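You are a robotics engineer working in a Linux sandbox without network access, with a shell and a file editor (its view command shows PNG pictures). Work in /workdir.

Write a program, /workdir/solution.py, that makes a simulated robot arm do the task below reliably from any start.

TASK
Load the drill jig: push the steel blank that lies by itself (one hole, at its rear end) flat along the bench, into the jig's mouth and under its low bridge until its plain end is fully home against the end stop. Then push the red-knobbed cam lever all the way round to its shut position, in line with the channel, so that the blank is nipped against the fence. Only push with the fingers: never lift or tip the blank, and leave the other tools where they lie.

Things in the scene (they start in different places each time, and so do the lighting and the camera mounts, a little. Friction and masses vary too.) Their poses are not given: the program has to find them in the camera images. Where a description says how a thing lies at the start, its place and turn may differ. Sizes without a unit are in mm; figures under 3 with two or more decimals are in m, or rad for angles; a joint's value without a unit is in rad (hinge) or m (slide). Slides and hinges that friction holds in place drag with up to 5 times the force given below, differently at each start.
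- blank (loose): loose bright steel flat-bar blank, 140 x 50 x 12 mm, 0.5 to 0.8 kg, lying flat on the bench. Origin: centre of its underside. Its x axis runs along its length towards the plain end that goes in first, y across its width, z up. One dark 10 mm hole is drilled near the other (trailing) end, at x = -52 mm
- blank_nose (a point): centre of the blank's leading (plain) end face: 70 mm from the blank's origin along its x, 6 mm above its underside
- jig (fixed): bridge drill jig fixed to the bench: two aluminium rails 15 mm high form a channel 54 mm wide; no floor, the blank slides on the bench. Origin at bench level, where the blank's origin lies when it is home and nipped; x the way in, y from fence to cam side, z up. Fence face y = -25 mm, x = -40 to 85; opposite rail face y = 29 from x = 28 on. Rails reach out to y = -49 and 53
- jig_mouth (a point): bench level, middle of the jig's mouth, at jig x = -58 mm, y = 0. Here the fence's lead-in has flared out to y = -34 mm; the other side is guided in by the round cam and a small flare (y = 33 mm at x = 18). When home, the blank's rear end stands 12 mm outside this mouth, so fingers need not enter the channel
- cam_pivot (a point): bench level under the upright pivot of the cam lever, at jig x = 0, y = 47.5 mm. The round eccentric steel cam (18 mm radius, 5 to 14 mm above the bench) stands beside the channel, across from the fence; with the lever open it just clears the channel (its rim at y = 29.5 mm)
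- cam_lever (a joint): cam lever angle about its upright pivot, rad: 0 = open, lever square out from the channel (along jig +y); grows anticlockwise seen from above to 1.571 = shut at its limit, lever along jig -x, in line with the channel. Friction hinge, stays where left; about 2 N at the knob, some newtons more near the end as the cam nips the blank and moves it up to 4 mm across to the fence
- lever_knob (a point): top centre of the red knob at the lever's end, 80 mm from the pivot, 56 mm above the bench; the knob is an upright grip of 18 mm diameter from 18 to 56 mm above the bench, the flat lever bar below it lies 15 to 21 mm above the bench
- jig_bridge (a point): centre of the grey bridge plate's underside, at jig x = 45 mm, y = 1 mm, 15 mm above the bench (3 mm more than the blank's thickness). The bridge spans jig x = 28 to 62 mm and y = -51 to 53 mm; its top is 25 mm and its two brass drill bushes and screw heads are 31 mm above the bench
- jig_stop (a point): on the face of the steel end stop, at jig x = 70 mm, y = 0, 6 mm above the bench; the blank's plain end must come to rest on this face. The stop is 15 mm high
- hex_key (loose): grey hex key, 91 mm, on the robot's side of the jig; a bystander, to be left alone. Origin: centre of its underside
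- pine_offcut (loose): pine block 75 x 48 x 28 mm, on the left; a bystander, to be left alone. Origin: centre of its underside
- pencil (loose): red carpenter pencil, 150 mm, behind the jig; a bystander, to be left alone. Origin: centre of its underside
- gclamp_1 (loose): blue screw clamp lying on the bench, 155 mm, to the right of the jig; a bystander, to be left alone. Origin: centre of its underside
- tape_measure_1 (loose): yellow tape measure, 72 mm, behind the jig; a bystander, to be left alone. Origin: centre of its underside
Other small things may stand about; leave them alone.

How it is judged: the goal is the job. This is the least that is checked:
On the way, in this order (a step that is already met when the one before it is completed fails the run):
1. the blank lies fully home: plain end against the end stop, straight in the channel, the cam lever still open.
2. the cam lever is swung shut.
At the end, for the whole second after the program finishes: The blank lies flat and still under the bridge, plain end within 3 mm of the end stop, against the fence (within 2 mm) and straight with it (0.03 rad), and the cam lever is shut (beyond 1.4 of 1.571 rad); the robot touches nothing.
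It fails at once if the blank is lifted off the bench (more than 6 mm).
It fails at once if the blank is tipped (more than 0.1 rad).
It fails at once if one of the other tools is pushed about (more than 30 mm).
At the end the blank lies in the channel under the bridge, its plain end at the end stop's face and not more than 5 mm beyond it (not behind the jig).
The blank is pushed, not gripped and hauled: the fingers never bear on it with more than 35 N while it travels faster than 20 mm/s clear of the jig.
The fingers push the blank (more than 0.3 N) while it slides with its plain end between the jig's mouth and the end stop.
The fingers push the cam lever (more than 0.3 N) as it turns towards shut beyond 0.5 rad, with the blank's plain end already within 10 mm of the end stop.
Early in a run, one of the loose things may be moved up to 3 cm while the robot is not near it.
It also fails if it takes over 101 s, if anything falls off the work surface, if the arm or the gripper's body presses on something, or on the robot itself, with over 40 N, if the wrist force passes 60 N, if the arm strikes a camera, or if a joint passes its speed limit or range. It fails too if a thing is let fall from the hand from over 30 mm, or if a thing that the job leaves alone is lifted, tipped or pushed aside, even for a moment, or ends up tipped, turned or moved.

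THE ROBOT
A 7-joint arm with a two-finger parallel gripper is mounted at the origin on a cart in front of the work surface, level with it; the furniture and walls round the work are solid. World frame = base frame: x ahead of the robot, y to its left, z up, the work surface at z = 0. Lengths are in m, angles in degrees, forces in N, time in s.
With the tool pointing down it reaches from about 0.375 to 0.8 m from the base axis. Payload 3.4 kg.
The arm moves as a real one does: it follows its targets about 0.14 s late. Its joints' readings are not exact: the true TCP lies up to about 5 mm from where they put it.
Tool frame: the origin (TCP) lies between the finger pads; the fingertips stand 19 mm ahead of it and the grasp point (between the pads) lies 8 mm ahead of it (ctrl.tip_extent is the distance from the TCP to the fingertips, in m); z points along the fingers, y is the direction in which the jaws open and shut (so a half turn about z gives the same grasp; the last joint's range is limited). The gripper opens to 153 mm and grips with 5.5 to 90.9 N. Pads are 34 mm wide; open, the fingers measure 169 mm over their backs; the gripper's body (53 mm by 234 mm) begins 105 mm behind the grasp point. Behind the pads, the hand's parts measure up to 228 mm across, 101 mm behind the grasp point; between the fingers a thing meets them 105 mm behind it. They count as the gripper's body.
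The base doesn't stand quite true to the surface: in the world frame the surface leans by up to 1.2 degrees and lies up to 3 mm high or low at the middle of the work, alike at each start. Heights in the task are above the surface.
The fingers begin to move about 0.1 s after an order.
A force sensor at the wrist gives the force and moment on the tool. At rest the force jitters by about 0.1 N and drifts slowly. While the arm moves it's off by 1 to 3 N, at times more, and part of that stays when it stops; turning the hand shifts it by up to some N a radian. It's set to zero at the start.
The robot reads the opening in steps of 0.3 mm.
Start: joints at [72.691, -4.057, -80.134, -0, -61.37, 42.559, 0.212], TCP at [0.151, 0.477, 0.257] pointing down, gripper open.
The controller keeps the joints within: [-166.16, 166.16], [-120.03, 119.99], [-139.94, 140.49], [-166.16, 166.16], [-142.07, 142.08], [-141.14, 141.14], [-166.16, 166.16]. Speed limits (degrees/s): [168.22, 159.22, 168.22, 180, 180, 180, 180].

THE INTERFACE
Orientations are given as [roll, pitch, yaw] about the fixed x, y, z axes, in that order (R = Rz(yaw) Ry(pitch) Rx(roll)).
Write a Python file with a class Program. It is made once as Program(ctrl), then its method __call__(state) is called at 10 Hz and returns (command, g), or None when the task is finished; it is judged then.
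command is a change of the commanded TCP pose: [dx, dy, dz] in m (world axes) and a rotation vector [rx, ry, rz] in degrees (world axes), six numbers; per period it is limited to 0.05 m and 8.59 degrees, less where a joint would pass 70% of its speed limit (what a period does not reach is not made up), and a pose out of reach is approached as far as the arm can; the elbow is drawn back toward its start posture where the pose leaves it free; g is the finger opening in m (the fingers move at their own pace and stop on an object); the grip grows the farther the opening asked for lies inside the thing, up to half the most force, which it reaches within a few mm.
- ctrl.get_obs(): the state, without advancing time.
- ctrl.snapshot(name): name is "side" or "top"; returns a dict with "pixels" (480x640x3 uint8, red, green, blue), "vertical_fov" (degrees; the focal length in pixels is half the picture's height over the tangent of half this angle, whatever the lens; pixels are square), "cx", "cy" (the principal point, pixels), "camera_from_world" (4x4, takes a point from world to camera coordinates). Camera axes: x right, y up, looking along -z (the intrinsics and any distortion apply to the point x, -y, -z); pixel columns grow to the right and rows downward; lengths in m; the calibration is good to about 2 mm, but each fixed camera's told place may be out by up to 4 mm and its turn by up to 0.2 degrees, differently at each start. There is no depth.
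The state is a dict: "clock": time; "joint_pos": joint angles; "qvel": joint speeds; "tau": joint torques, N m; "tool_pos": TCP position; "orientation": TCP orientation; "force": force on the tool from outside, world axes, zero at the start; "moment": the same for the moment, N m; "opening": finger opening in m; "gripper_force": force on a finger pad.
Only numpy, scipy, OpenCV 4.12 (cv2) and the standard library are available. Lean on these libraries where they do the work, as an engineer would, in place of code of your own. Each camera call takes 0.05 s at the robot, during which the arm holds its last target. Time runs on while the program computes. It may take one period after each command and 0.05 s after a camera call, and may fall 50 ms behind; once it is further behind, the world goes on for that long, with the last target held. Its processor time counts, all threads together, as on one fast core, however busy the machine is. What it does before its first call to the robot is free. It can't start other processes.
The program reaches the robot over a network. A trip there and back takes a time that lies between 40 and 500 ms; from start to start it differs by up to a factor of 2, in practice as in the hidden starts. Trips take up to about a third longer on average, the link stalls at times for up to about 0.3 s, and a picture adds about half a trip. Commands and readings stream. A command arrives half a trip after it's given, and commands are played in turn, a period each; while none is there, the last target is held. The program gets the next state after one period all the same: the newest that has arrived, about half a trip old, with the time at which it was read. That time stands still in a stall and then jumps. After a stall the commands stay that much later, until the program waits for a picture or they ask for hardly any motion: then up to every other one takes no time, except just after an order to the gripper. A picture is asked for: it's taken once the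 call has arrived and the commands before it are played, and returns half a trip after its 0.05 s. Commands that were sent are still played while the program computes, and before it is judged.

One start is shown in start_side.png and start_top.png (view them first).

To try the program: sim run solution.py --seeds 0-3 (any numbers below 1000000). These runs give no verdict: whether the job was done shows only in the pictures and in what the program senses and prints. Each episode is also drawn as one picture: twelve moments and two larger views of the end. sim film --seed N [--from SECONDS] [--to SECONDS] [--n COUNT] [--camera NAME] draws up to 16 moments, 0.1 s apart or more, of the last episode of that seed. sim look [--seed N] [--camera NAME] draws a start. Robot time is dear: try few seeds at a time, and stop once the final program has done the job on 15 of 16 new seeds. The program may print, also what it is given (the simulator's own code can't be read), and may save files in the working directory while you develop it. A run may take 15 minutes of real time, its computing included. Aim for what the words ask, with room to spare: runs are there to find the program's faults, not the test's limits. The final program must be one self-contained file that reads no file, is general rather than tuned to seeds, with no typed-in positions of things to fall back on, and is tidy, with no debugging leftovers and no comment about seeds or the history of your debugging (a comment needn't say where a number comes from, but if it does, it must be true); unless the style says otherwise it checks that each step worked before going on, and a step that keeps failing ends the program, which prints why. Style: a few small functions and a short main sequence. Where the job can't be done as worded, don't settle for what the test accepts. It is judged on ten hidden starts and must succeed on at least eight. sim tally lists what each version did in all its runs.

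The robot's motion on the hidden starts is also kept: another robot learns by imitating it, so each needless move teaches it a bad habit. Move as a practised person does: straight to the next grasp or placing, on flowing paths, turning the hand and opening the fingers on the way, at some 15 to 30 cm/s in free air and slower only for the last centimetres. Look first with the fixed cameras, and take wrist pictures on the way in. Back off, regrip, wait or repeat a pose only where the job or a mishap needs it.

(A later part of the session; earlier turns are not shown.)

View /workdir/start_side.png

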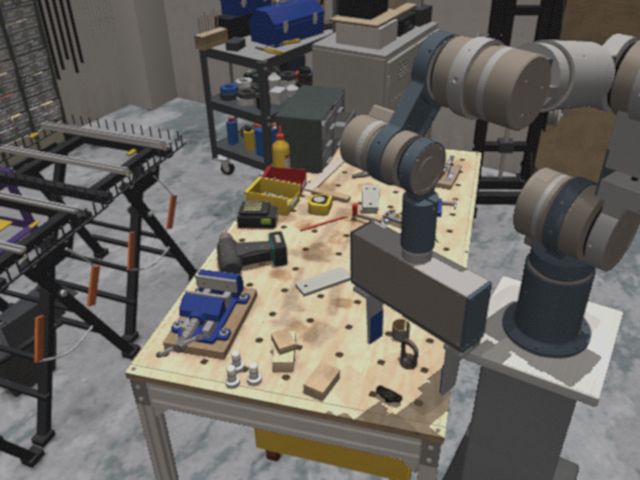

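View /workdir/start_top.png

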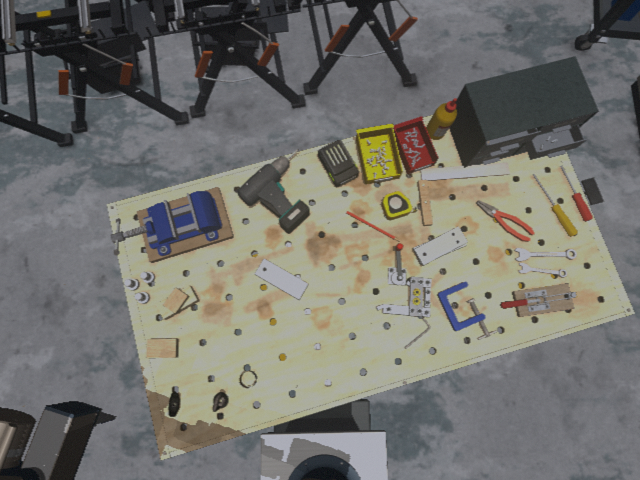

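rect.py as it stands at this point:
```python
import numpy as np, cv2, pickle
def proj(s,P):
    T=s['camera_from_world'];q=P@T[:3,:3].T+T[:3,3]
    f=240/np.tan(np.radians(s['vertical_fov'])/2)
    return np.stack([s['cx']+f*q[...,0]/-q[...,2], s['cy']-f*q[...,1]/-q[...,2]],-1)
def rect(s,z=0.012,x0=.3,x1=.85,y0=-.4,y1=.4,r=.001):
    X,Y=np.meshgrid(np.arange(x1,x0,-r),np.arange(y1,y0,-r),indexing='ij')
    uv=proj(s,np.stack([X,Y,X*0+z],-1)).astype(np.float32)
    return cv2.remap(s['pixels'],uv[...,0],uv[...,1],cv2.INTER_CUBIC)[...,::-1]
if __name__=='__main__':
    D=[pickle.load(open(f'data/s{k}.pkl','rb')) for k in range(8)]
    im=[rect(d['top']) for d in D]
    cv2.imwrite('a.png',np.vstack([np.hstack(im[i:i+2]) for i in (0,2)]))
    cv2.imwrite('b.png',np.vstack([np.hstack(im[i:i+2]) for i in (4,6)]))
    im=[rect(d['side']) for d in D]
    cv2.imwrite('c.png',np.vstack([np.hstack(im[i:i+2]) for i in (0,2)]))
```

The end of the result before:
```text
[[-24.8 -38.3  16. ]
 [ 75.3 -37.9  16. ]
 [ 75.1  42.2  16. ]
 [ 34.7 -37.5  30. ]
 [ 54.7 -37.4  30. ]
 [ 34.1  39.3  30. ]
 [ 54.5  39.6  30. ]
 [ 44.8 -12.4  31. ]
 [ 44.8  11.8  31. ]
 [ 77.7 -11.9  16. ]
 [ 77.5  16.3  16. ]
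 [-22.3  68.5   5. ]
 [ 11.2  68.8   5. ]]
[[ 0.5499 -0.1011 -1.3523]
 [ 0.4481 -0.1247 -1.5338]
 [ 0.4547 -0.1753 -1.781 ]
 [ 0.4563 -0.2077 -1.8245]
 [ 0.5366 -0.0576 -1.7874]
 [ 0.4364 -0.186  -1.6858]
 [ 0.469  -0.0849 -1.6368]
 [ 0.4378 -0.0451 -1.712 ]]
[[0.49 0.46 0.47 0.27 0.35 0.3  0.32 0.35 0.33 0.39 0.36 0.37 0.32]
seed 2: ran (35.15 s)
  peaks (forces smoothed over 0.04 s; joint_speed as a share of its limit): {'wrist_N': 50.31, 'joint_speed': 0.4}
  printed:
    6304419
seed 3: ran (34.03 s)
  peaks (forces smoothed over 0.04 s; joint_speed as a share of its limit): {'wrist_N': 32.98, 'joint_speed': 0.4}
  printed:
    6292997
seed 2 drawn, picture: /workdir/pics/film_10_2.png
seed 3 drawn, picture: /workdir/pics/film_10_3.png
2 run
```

```bash
cd /workdir; python3 - <<'E'
import pickle,numpy as np,cv2,glob
from rect import *
np.set_printoptions(precision=2,suppress=True,linewidth=150)
for f in ['p2/6304419.pkl','p2/6292997.pkl']:
    log,pics=pickle.load(open(f,'rb'));print(f)
    for t in range(4):
        L=[l for l in log if l[0]==f't{t}']
        print(t,L[-1][2]['tool_pos']*1e3,L[0][2]['force'])
        print(np.array([[l[1][2]*1e3,l[2]['tool_pos'][2]*1e3,l[2]['force'][2]] for l in L[-12:]]).T)
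ims=[]
for p,o in pics[:2]:
    u,v=proj(p['side'],o['tool_pos']).astype(int)
    ims.append(cv2.resize(cv2.getRectSubPix(p['side']['pixels'][...,::-1].copy(),(160,160),(float(u),float(v-50))),None,fx=5,fy=5,interpolation=cv2.INTER_CUBIC))
cv2.imwrite('a.png',np.hstack(ims))
cv2.imwrite('b.png',np.vstack([np.hstack([p['top']['pixels'],p['side']['pixels']])[...,::-1] for p,o in pics[2:]]))
E
```

View /workdir/a.png

View /workdir/b.png

```text
p2/6304419.pkl
0 [390.25 250.45  18.38] [ 0.04 -0.07 -0.04]
[[20.   19.3  18.6  17.9  17.2  16.5  15.8  15.8  15.8  15.8  15.8  15.8 ]
 [22.52 21.88 21.14 20.49 19.74 19.14 18.51 18.42 18.43 18.38 18.37 18.38]
 [ 0.27  0.3   0.35  0.01  0.25  0.04 12.51 19.73 28.89 31.09 31.38 31.53]]
1 [600.18 310.47  18.42] [ 0.04  0.09 -0.01]
[[19.3  18.6  17.9  17.2  16.5  15.8  15.1  15.1  15.1  15.1  15.1  15.1 ]
 [22.96 22.24 21.37 20.68 19.95 19.28 18.68 18.62 18.55 18.54 18.47 18.42]
 [-0.17  0.   -0.31  0.17  0.19 -0.15  6.02  9.84 15.85 22.89 25.45 26.46]]
2 [590.24  30.39  22.2 ] [ 0.08 -0.06  0.06]
[[22.8  22.1  21.4  20.7  20.   19.3  18.6  18.6  18.6  18.6  18.6  18.6 ]
 [25.82 25.05 24.4  23.62 23.02 22.82 22.39 22.34 22.32 22.26 22.28 22.2 ]
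 [ 0.04  0.29  0.01  0.2   0.28 -0.33 12.91 19.66 23.77 31.56 33.   33.1 ]]
3 [400.23   0.35  21.75] [-0.23  0.09  0.16]
[[22.1  21.4  20.7  20.   19.3  18.6  17.9  17.9  17.9  17.9  17.9  17.9 ]
 [25.98 25.27 24.55 23.91 23.33 22.75 22.   21.91 21.83 21.82 21.76 21.75]
 [ 0.13 -0.25  0.04  0.2  -0.11  0.16 12.85 19.28 29.81 38.64 48.55 49.14]]
p2/6292997.pkl
0 [390.21 250.4   18.38] [-0.37  0.04 -0.35]
[[20.   19.3  18.6  17.9  17.2  16.5  15.8  15.8  15.8  15.8  15.8  15.8 ]
 [22.34 21.64 20.94 20.24 19.56 18.85 18.52 18.46 18.38 18.39 18.38 18.38]
 [-0.26 -0.13 -0.35 -0.23 -0.25 -0.58 10.6  21.65 28.98 30.86 31.04 31.24]]
1 [600.18 310.34  18.57] [-0.11  0.05 -0.3 ]
[[20.7  20.   19.3  18.6  17.9  17.2  16.5  16.5  16.5  16.5  16.5  16.5 ]
 [22.94 22.18 21.5  20.86 20.2  19.47 18.73 18.63 18.61 18.58 18.54 18.57]
 [ 0.06 -0.3  -0.11  0.18 -0.06 -0.13  2.    9.59 14.28 14.52 14.91 14.89]]
2 [590.21  30.37  22.32] [-0.09  0.39 -0.24]
[[24.2  23.5  22.8  22.1  21.4  20.7  20.   20.   20.   20.   20.   20.  ]
 [26.54 25.99 25.12 24.52 23.76 23.01 22.42 22.41 22.33 22.37 22.34 22.32]
 [-0.3  -0.34  0.21 -0.   -0.31 -0.2   7.44 12.   19.15 19.24 19.54 19.38]]
3 [400.24   0.32  21.87] [-0.04 -0.   -0.27]
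[[23.5  22.8  22.1  21.4  20.7  20.   19.3  19.3  19.3  19.3  19.3  19.3 ]
 [25.91 25.09 24.39 23.63 23.13 22.26 21.96 21.9  21.89 21.85 21.88 21.87]
 [ 0.07  0.09  0.02 -0.14  0.08 -0.06 15.08 22.21 29.93 30.55 29.71 29.4 ]]
```

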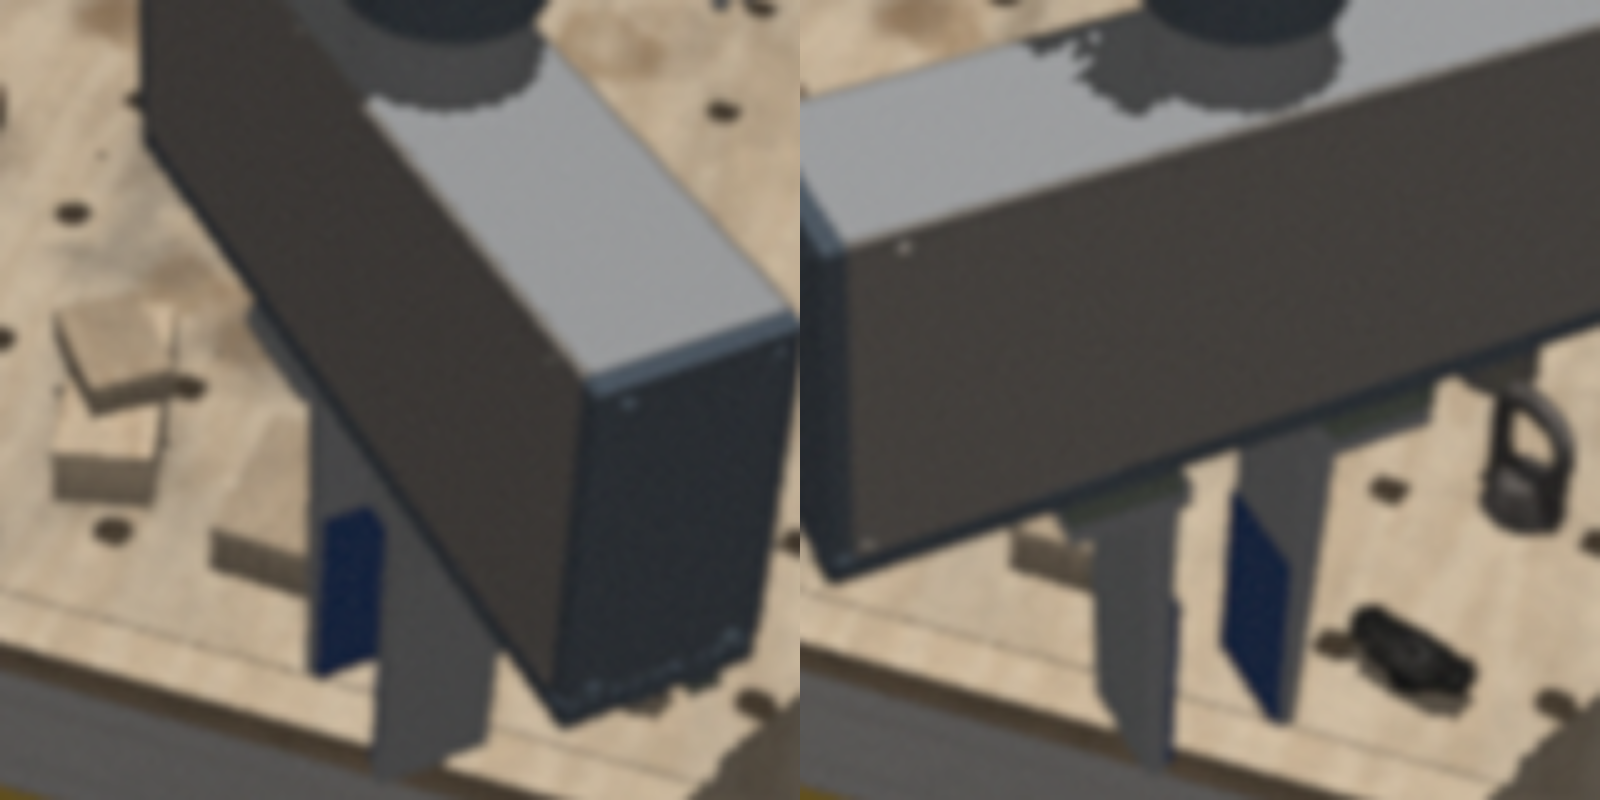

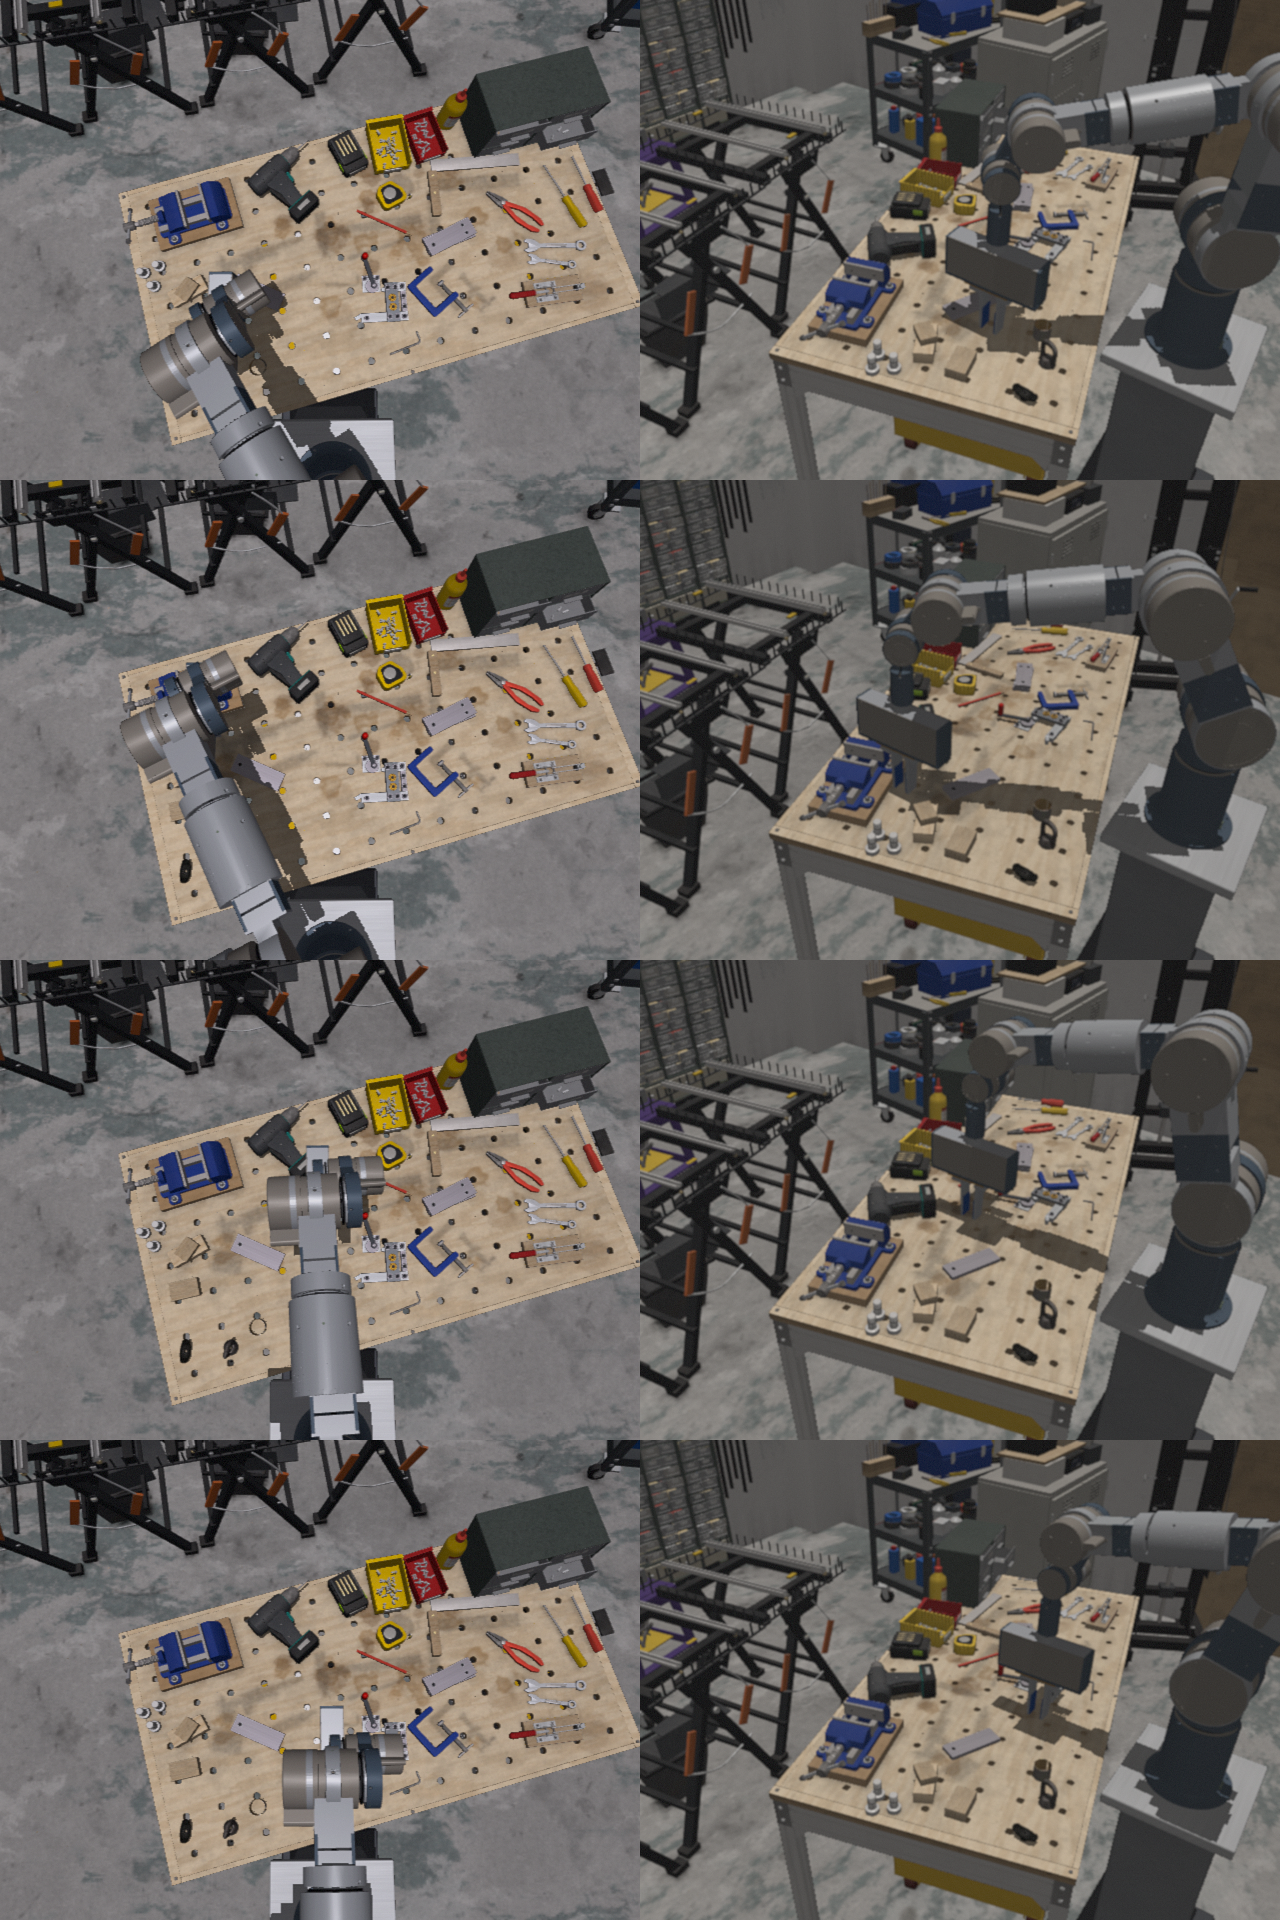

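```bash
cd /workdir; cat > part1.py <<'E'
"""Load the drill jig: push the blank home, then push the cam lever shut.

Points on the bench are complex numbers x + iy (m); a pose is (point, angle in rad).
"""
from collections import namedtuple

import cv2
import numpy as np
from scipy import ndimage
from scipy.spatial.transform import Rotation

MM = 1e-3

# The blank.
HALF_LENGTH, HALF_WIDTH, THICKNESS, HOLE = 70 * MM, 25 * MM, 12 * MM, -52 * MM

# The jig in its own frame. SPOTS are its dark screw heads and bush bores, measured in top pictures.
SPOTS = MM * np.array([-25 - 38j, 75 - 38j, 75 + 42j, 78 - 12j, 78 + 16j, 35 - 37.5j, 55 - 37.5j,
                       35 + 39.5j, 55 + 39.5j, 45 - 12j, 45 + 12j, -22 + 68.5j, 11.5 + 68.5j])
SPOT_HEIGHTS = MM * np.array([16] * 5 + [30] * 6 + [5] * 2)
JIG_WALLS = [MM * np.array(wall) for wall in (
    [-58 - 34j, -40 - 25j, 85 - 25j, 85 - 49j, -42 - 49j, -56 - 43j],
    [-32 + 29.5j, 85 + 29.5j, 85 + 53j, 17 + 74j, -32 + 74j])]
MOUTH_X, CHANNEL_Y = -58 * MM, 1.5 * MM
PIVOT, LEVER_LENGTH, KNOB_RADIUS, SHUT = 47.5j * MM, 80 * MM, 9 * MM, np.pi / 2

# Map of the bench within the arm's reach.
CELL, CORNER = 2 * MM, 0.2 - 0.5j
GRID = CORNER + CELL * (np.arange(320)[None, :] + 1j * np.arange(520)[:, None])


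class Failure(Exception):
    """The job cannot go on; the message says why."""


def bench_z(point):
    """World height of the leaning bench, calibrated by touching it with the fingertips."""
    return 0.0013 + 0.0042 * np.real(point) - 0.0136 * np.imag(point)


def turn(angle):
    return np.exp(1j * angle)


def wrap(angle):
    return np.angle(turn(angle))


def place(pose, points):
    """Points given in a pose's frame, in the frame that the pose is given in."""
    return np.asarray(pose[0])[..., None] + turn(np.asarray(pose[1]))[..., None] * points


def relative(pose, frame):
    return (pose[0] - frame[0]) * turn(-frame[1]), wrap(pose[1] - frame[1])


def outline(half_x, half_y, step):
    """Points round a rectangle, corners included, and their outward normals."""
    points, normals = [], []
    for normal, out, along in ((1, half_x, half_y), (-1, half_x, half_y),
                               (1j, half_y, half_x), (-1j, half_y, half_x)):
        run = np.linspace(-along, along, int(np.ceil(2 * along / step)) + 1)
        points += list(normal * (out + 1j * run))
        normals += [normal] * len(run)
    return np.array(points), np.array(normals, complex)


def disc(diameter):
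    return cv2.getStructuringElement(cv2.MORPH_ELLIPSE, (int(diameter / CELL) | 1,) * 2)


# ---------------------------------------------------------------- seeing

class View:
    """One picture, as feature images that can be read at points on or above the bench."""

    def __init__(self, shot):
        self.shot, self.shift = shot, 0j
        self.eye = np.linalg.inv(shot["camera_from_world"])[:3, 3]
        red, green, blue = cv2.split(shot["pixels"].astype(np.float32) + 3)
        self.light = np.log(red + green + blue)
        self.spots = (cv2.GaussianBlur(self.light, (0, 0), 2.2)
                      - cv2.GaussianBlur(self.light, (0, 0), 0.9))
        self.red = np.log(red / green)
        # Blue against yellow hardly changes in shadow: 0 on wood, about 0.3 on grey metal.
        self.grey = np.log(2 * blue / (red + green))
        self.grey -= np.percentile(self.read(self.grey, GRID[::5, ::5]), 35)
        self.metal = np.clip(self.grey / 0.25, 0, 1)

    def project(self, points, height=0.0):
        t = self.shot["camera_from_world"]
        focal = len(self.light) / 2 / np.tan(np.radians(self.shot["vertical_fov"]) / 2)
        x, y, z = points.real + self.shift.real, points.imag + self.shift.imag, bench_z(points) + height
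        right, up, back = (row[0] * x + row[1] * y + row[2] * z + row[3] for row in t[:3])
        return self.shot["cx"] - focal * right / back, self.shot["cy"] + focal * up / back

    def read(self, image, points, height=0.0):
        u, v = (np.float32(a).reshape(-1, points.shape[-1]) for a in self.project(points, height))
        return cv2.remap(image, u, v, cv2.INTER_LINEAR, borderMode=cv2.BORDER_REPLICATE).reshape(points.shape)

    def dark_spots(self, height):
        """Where small dark spots on metal lie, if they are at this height."""
        spots = self.read(self.spots, GRID, height)
        on_metal = cv2.blur(self.read(self.metal, GRID, height), (7, 7)) > 0.5
        return GRID[(spots == cv2.dilate(spots, disc(10 * MM))) & (spots > 0.1) & on_metal]


def refine(score, pose, reach, swing):
    """The best pose near a guess, by ever finer grid searches, and its score."""
    while True:
        steps = np.linspace(-1, 1, 2 * max(2, int(reach / (4 * MM))) + 1)
        dx, dy, da = (a.ravel() for a in np.meshgrid(steps, steps, steps))
        poses = pose[0] + reach * (dx + 1j * dy), pose[1] + swing * da
        scores = score(poses)
        best = np.argmax(scores)
        pose = poses[0][best], poses[1][best]
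        if reach < 0.5 * MM:
            return pose, scores[best]
        reach, swing = min(reach / 2, 6 * MM), min(swing / 2, 0.08)


def find_jig(top):
    """Match the jig's pattern of dark spots, starting from every pair that is suitably far apart."""
    def score(poses):
        return np.minimum(top.read(top.spots, place(poses, SPOTS), SPOT_HEIGHTS), 0.45).mean(-1)

    spots = top.dark_spots(16 * MM)
    spans = spots[None, :] - spots[:, None]
    points, angles = [], []
    for a, b in SPOTS[[[0, 1], [0, 2], [1, 2]]]:
        first, second = np.nonzero(abs(abs(spans) - abs(b - a)) < 5 * MM)
        angles += list(np.angle(spans[first, second] / (b - a)))
        points += list(spots[first] - a * turn(np.angle(spans[first, second] / (b - a))))
    if points:
        best = np.argmax(score((points, angles)))
        pose, quality = refine(score, (points[best], angles[best]), 4 * MM, 0.05)
        if quality > 0.12:
            return pose
    raise Failure("the jig is not to be seen")


def find_lever(top, jig):
    """The lever's angle, from its red knob and grey bar."""
    angles = np.arange(-0.2, SHUT + 0.2, 0.005)
    lever = place(jig, PIVOT)[0] + 0 * angles, jig[1] + np.pi / 2 + angles
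    knob = place(lever, LEVER_LENGTH + 6 * MM * turn(np.linspace(0, 2 * np.pi, 12, endpoint=False)))
    bar = place(lever, MM * (np.arange(35, 65, 5)[:, None] + [-4j, 0, 4j]).ravel())
    red = np.clip(top.read(top.red, knob, 44 * MM), 0, 1).mean(-1)
    best = np.argmax(ndimage.gaussian_filter1d(red + top.read(top.metal, bar, 21 * MM).mean(-1), 6))
    if red[best] < 0.4:
        raise Failure("the lever's knob is not to be seen")
    return angles[best]


def blank_score(view, poses):
    """Share of the blank's silhouette that shows as a step from metal to wood."""
    points, normals = outline(HALF_LENGTH, HALF_WIDTH, 8 * MM)
    edge, out = place(poses, points), turn(np.asarray(poses[1]))[:, None] * normals
    height = THICKNESS * ((out * np.conj(complex(*view.eye[:2]) - edge)).real < 0)
    return (view.read(view.metal, edge - 2.5 * MM * out, height)
            - view.read(view.metal, edge + 2.5 * MM * out, height)).mean(-1)


def find_blank(top):
    """The bar of the right size that has a hole near one end and none near the other."""
    holes = top.dark_spots(THICKNESS)
    found = []
    angles = np.radians(np.arange(0, 360, 3))
    for hole in holes:
        poses = hole - HOLE * turn(angles), angles
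        scores = blank_score(top, poses)
        best = np.argmax(scores)
        x, y = (lambda p: (p.real, p.imag))((holes - poses[0][best]) * turn(-angles[best]))
        if np.sum((abs(x) < HALF_LENGTH - 7 * MM) & (abs(y) < HALF_WIDTH - 7 * MM)) == 1:
            found.append((scores[best], poses[0][best], angles[best]))
    if found:
        guess = max(found, key=lambda f: f[0])[1:]
        pose, quality = refine(lambda poses: blank_score(top, poses), guess, 4 * MM, 0.05)
        if quality > 0.45:
            return pose
    raise Failure("the blank is not to be seen")


def register(side, top):
    """Shift the side view so that the bench's stains and grain lie where the top view has them."""
    def texture(view):
        grey = view.read(view.grey, GRID[150:450, 80:260])
        wood = cv2.erode(np.uint8((grey < 0.1) & (grey > -0.45)), disc(10 * MM)).astype(np.float32)
        def mean(sigma):
            return cv2.GaussianBlur(grey * wood, (0, 0), sigma) / (cv2.GaussianBlur(wood, (0, 0), sigma) + 1e-3)
        return np.clip(mean(1.2) - mean(6), -0.05, 0.05) * wood, wood

    (a, wood_a), (b, wood_b), n = texture(side), texture(top), 10
    def correlate(p, q):
        return cv2.matchTemplate(p, q[n:-n, n:-n], cv2.TM_CCORR)
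    match = correlate(a, b) / np.sqrt(correlate(a * a, wood_b) * correlate(wood_a, b * b))
    match = cv2.resize(match, None, fx=9, fy=9, interpolation=cv2.INTER_LANCZOS4)
    _, q, _, (column, row) = cv2.minMaxLoc(match)
    side.shift += CELL * (complex(column - 4, row - 4) / 9 - n * (1 + 1j))
    return q
E
cat > t1.py <<'E'
from part1 import *
import pickle,time
D=[pickle.load(open(f'data/s{k}.pkl','rb')) for k in range(8)]
def fmt(p): return f'({p[0].real*1e3:7.1f},{p[0].imag*1e3:7.1f},{np.degrees(p[1]):6.1f})'
def tops():
    for k,d in enumerate(D): yield k,d['top']
    for s in range(100,148):
        d=dict(D[1]['top']);d['pixels']=cv2.imread(f'looks/{s}.png')[...,::-1].copy();yield s,d
if __name__=='__main__':
  for k,d in tops():
    t=time.process_time()
    try:
        v=View(d);j=find_jig(v);b=find_blank(v);l=find_lever(v,j)
    except Failure as e: print(k,e);continue
    print(k,fmt(j),fmt(b),fmt(relative(b,j)),f'lever {l:.2f} q {blank_score(v,([b[0]],[b[1]]))[0]:.2f} jq {np.minimum(v.read(v.spots,place(j,SPOTS),SPOT_HEIGHTS),.45).mean():.2f} grey {v.read(v.grey,np.array([b[0]]))[0]:.2f} t {time.process_time()-t:.2f}')
    if k<8:
        s=View(D[k]['side']);q=register(s,v);p,qq=refine(lambda P:blank_score(s,P),b,.035,.2)
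        print('    side',np.round(s.shift*1e3,1),round(q,2),fmt(relative(p,b)),round(qq,2))
  for f,k in (('p2/6304419.pkl',2),('p2/6292997.pkl',1)):
    v=View(D[k]['top']);b=find_blank(v)
    for p,o in pickle.load(open(f,'rb'))[1]:
        t=time.process_time();s=View(p['side']);q=register(s,v);p,qq=refine(lambda P:blank_score(s,P),b,.035,.2)
        print(k,'side',np.round(s.shift*1e3,1),round(q,2),fmt(relative(p,b)),round(qq,2),time.process_time()-t)
E
python3 t1.py
```

```text
0 (  549.2, -100.2, -77.8) (  428.7,   58.8, 273.5) ( -180.9,  -84.0,  -8.7) lever 0.22 q 0.82 jq 0.35 grey 0.29 t 1.09
    side (0.4-3.3j) 0.78 (    1.5,    2.8,   4.7) 0.17
1 (  447.5, -123.5, -87.6) (  460.3,  198.4, 245.8) ( -321.1,   26.2, -26.6) lever 0.26 q 0.85 jq 0.39 grey 0.26 t 0.26
    side (1.3+0.9j) 0.72 (    1.9,    0.8,   0.7) 0.42
2 (  453.8, -173.3,-101.6) (  504.4,  201.0, 240.9) ( -376.8,  -25.7, -17.5) lever 0.10 q 0.83 jq 0.42 grey 0.26 t 0.26
    side (-2.2+14.4j) 0.75 (    1.1,    1.9,   0.6) 0.41
3 (  455.8, -205.7,-104.4) (  572.7,  200.7, 288.9) ( -422.7,   12.2,  33.3) lever 0.20 q 0.81 jq 0.42 grey 0.27 t 0.22
    side (-12+14.7j) 0.73 (    1.5,   -0.1,   0.6) 0.48
4 (  535.8,  -56.7,-102.1) (  468.0,   67.0, 248.8) ( -106.7,  -92.1,  -9.1) lever 0.30 q 0.65 jq 0.43 grey 0.23 t 0.23
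    side (0.2+9.3j) 0.66 (    5.2,    1.8,  -1.0) 0.21
5 (  435.7, -184.4, -96.8) (  558.6,  222.0, 238.0) ( -418.0,   74.2, -25.3) lever 0.03 q 0.69 jq 0.36 grey 0.22 t 0.21
    side (-0.2+5.1j) 0.8 (    3.0,    3.2,   0.6) 0.4
6 (  468.3,  -84.2, -93.6) (  525.1,  167.4, 258.5) ( -254.6,   41.1,  -7.9) lever 0.25 q 0.52 jq 0.30 grey 0.17 t 0.15
    side (-1.3+5.3j) 0.61 (    1.3,    1.2,  -0.1) 0.46
7 (  437.6,  -44.1, -98.1) (  516.3,  166.1, 284.2) ( -219.2,   48.3,  22.3) lever 0.29 q 0.72 jq 0.40 grey 0.23 t 0.23
    side (-2+4.9j) 0.63 (    4.0,    0.4,   0.6) 0.39
100 (  400.3, -149.3, -98.1) (  493.4,  131.4, 279.3) ( -291.0,   52.7,  17.4) lever 0.25 q 0.71 jq 0.29 grey 0.22 t 0.18
101 (  498.7,  -68.3, -85.0) (  400.3,  183.8, 285.8) ( -259.7,  -75.9,  10.8) lever 0.34 q 0.79 jq 0.39 grey 0.25 t 0.23
102 (  477.2,  -61.6, -94.8) (  418.6,  124.7, 277.8) ( -180.7,  -74.1,  12.6) lever 0.37 q 0.80 jq 0.33 grey 0.26 t 0.20
103 (  391.0, -172.8, -80.1) (  424.0,   33.0, 250.2) ( -197.1,   67.9, -29.7) lever 0.25 q 0.63 jq 0.40 grey 0.21 t 0.20
104 (  439.1,  -95.8,-106.8) (  499.8,  215.5, 276.9) ( -315.5,  -32.1,  23.7) lever 0.25 q 0.81 jq 0.37 grey 0.26 t 0.24
105 (  499.3, -109.8, -88.1) (  453.2,  149.9, 283.4) ( -261.1,  -37.7,  11.5) lever 0.23 q 0.73 jq 0.36 grey 0.22 t 0.21
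106 (  494.3, -125.0, -93.8) (  537.8,  157.6, 274.9) ( -284.9,   24.5,   8.7) lever 0.35 q 0.76 jq 0.42 grey 0.28 t 0.20
107 (  411.0, -163.6, -87.7) (  400.1,  115.7, 277.1) ( -279.5,    0.3,   4.8) lever 0.08 q 0.71 jq 0.42 grey 0.25 t 0.23
108 (  438.2,  -71.9,-100.5) (  527.4,  210.5, 291.6) ( -293.8,   36.5,  32.1) lever 0.17 q 0.84 jq 0.40 grey 0.27 t 0.20
109 (  457.6, -166.9, -94.9) (  427.2,  222.3, 288.2) ( -385.1,  -63.7,  23.1) lever 0.21 q 0.85 jq 0.38 grey 0.31 t 0.23
110 (  438.7, -135.2, -92.1) (  532.2,  227.4, 294.8) ( -365.8,   79.8,  27.0) lever 0.05 q 0.77 jq 0.42 grey 0.27 t 0.26
111 (  347.6, -279.1, -89.8) (  440.7,   23.2, 268.1) ( -301.9,   94.2,  -2.2) lever 0.13 q 0.80 jq 0.39 grey 0.31 t 0.21
112 (  477.9, -131.1,-106.5) (  448.6,  129.1, 257.2) ( -241.2, -102.1,   3.7) lever 0.10 q 0.85 jq 0.42 grey 0.26 t 0.26
113 (  414.2, -174.8, -88.9) (  542.7,  180.8, 267.8) ( -353.1,  135.0,  -3.3) lever -0.00 q 0.73 jq 0.31 grey 0.26 t 0.17
114 (  461.3, -209.8, -86.7) (  505.6,   36.6, 240.9) ( -243.4,   58.6, -32.4) lever 0.32 q 0.54 jq 0.37 grey 0.21 t 0.18
115 (  444.6, -105.8, -84.1) (  540.8,   59.1, 254.6) ( -154.2,  112.6, -21.3) lever 0.08 q 0.62 jq 0.37 grey 0.21 t 0.19
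116 (  503.7,  -67.4, -76.6) (  543.3,  175.4, 284.8) ( -226.9,   95.0,   1.4) lever 0.11 q 0.72 jq 0.30 grey 0.21 t 0.17
117 (  377.7, -237.8, -99.0) (  537.4,   40.8, 238.2) ( -300.1,  114.3, -22.9) lever 0.06 q 0.79 jq 0.39 grey 0.26 t 0.19
118 (  468.0,  -35.4, -98.6) (  496.7,  166.4, 281.2) ( -203.8,   -1.7,  19.8) lever 0.14 q 0.81 jq 0.39 grey 0.27 t 0.21
119 (  418.6, -203.6, -97.0) (  479.5,  238.4, 274.6) ( -446.2,    6.4,  11.6) lever 0.22 q 0.80 jq 0.37 grey 0.24 t 0.22
120 (  415.2, -166.9, -86.3) (  518.6,   86.1, 235.3) ( -245.9,  119.3, -38.4) lever 0.32 q 0.60 jq 0.34 grey 0.21 t 0.20
121 (  449.8, -142.0, -81.1) (  511.1,  201.5, 258.9) ( -329.8,  113.8, -20.0) lever 0.08 q 0.69 jq 0.32 grey 0.24 t 0.17
122 (  442.1, -156.6, -91.3) (  411.1,  170.5, 310.1) ( -326.3,  -38.5,  41.4) lever 0.20 q 0.80 jq 0.30 grey 0.25 t 0.19
123 (  478.9,  -99.6, -90.0) (  516.0,   83.2, 271.9) ( -182.8,   36.9,   2.0) lever 0.31 q 0.80 jq 0.38 grey 0.26 t 0.19
124 (  508.1,  -66.1, -88.5) (  564.6,  148.2, 276.7) ( -212.7,   62.1,   5.2) lever 0.15 q 0.81 jq 0.38 grey 0.27 t 0.21
125 (  429.5, -136.1,-101.2) (  374.0,  221.2, 299.6) ( -339.8, -123.6,  40.7) lever 0.13 q 0.75 jq 0.30 grey 0.29 t 0.18
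126 (  501.9,    4.2, -76.3) (  566.8,  209.1, 285.1) ( -183.8,  111.5,   1.4) lever 0.20 q 0.79 jq 0.40 grey 0.27 t 0.21
127 (  439.4, -243.8, -79.2) (  562.8,   75.9, 276.4) ( -291.0,  181.0,  -4.4) lever 0.13 q 0.81 jq 0.32 grey 0.28 t 0.18
128 (  477.5,  -62.0, -89.3) (  489.4,   88.9, 277.4) ( -150.7,   13.8,   6.7) lever 0.19 q 0.83 jq 0.41 grey 0.28 t 0.21
129 (  431.3, -245.0, -76.0) (  489.5,   83.4, 254.0) ( -304.5,  136.1, -30.0) lever 0.33 q 0.83 jq 0.38 grey 0.30 t 0.24
130 (  461.6, -182.9, -93.3) (  486.2,   62.9, 259.9) ( -246.8,   10.4,  -6.8) lever 0.34 q 0.69 jq 0.35 grey 0.20 t 0.23
131 (  530.6, -107.2,-102.9) (  557.9,  195.5, 280.4) ( -301.1,  -40.8,  23.3) lever 0.23 q 0.77 jq 0.39 grey 0.29 t 0.25
132 (  570.4,  -41.7, -81.3) (  478.9,  104.5, 269.9) ( -158.3,  -68.5,  -8.7) lever 0.34 q 0.86 jq 0.37 grey 0.30 t 0.23
133 (  476.3, -218.2, -86.1) (  403.5,  215.1, 317.7) ( -437.2,  -43.3,  43.8) lever 0.22 q 0.83 jq 0.39 grey 0.26 t 0.21
134 (  433.1,  -86.7, -88.3) (  491.1,  183.6, 274.3) ( -268.5,   65.9,   2.7) lever 0.08 q 0.84 jq 0.33 grey 0.27 t 0.22
135 (  475.3,  -93.9, -77.4) (  605.8,  156.8, 263.1) ( -216.1,  182.1, -19.5) lever 0.32 q 0.75 jq 0.35 grey 0.28 t 0.19
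136 (  398.6, -207.6, -86.2) (  546.8,  172.4, 269.6) ( -369.3,  173.0,  -4.1) lever 0.14 q 0.61 jq 0.27 grey 0.21 t 0.19
137 (  442.2, -175.7, -85.7) (  493.9,  119.4, 277.6) ( -290.4,   73.5,   3.3) lever 0.03 q 0.81 jq 0.40 grey 0.25 t 0.22
138 (  446.2, -131.3, -75.5) (  461.6,   79.3, 251.1) ( -200.1,   67.5, -33.4) lever 0.04 q 0.84 jq 0.28 grey 0.26 t 0.17
139 (  336.0, -195.4,-107.6) (  531.1,   86.3, 236.6) ( -327.3,  101.0, -15.8) lever 0.32 q 0.80 jq 0.41 grey 0.27 t 0.19
140 (  484.9, -132.4, -98.5) (  436.3,  174.7, 253.1) ( -296.5,  -93.5,  -8.4) lever 0.07 q 0.83 jq 0.42 grey 0.29 t 0.26
141 (  395.4, -204.5, -96.1) (  372.7,  265.8, 273.9) ( -465.3,  -72.4,   9.9) lever 0.21 q 0.73 jq 0.42 grey 0.28 t 0.23
142 (  451.5,  -69.5, -76.0) (  503.2,  249.2, 251.2) ( -296.6,  127.4, -32.8) lever 0.13 q 0.85 jq 0.33 grey 0.27 t 0.16
143 (  436.5,  -84.5, -85.7) (  500.3,  171.8, 267.3) ( -250.8,   82.7,  -7.0) lever 0.16 q 0.77 jq 0.34 grey 0.25 t 0.16
144 (  472.6, -133.6, -86.5) (  540.7,  146.0, 257.6) ( -274.9,   85.0, -16.0) lever 0.30 q 0.73 jq 0.29 grey 0.23 t 0.20
145 (  410.6, -183.5, -96.2) (  530.3,  239.7, 303.7) ( -433.6,   73.4,  39.9) lever 0.10 q 0.78 jq 0.41 grey 0.23 t 0.22
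146 (  487.6, -186.9, -90.0) (  410.0,   75.0, 293.6) ( -261.9,  -77.6,  23.6) lever 0.01 q 0.80 jq 0.34 grey 0.26 t 0.17
147 (  433.4, -202.5, -81.6) (  569.4,   28.3, 265.9) ( -208.3,  168.4, -12.6) lever 0.15 q 0.83 jq 0.40 grey 0.28 t 0.22
2 side (-1.8+14j) 0.69 (    3.2,    0.8,  -1.6) 0.1 0.7663993550000008
2 side (-2.2+16j) 0.73 (    5.2,   25.9,  -1.4) 0.09 0.08418775600000217
2 side (-1.8+12.9j) 0.71 (  -13.9,    8.6,  -0.9) 0.32 0.2190566270000005
2 side (-2+14.9j) 0.76 (  -14.5,    9.3,  -0.4) 0.41 0.17389813300000156
2 side (-1.8+14j) 0.82 (  -15.2,    8.9,  -0.3) 0.42 0.09150192200000262
2 side (-2+14.4j) 0.76 (  -15.0,    9.3,   0.0) 0.42 0.21367917199999908
1 side (1.8+1.1j) 0.73 (    2.5,   18.6,  -6.0) 0.12 0.3549397230000011
1 side (1.8+1.8j) 0.76 (   -4.0,  -33.9,   9.5) 0.03 0.20387239899999798
1 side (1.8+1.8j) 0.66 (    1.2,   21.0,  -0.4) 0.29 0.17456754699999877
1 side (0.4+1.1j) 0.71 (   -0.5,   22.1,  -0.1) 0.44 0.13917425100000003
1 side (1.1+0.9j) 0.76 (    0.4,   23.7,   0.6) 0.42 0.11496987899999667
1 side (1.1+0.9j) 0.73 (    0.8,   23.7,   0.9) 0.42 0.0959536959999987
```

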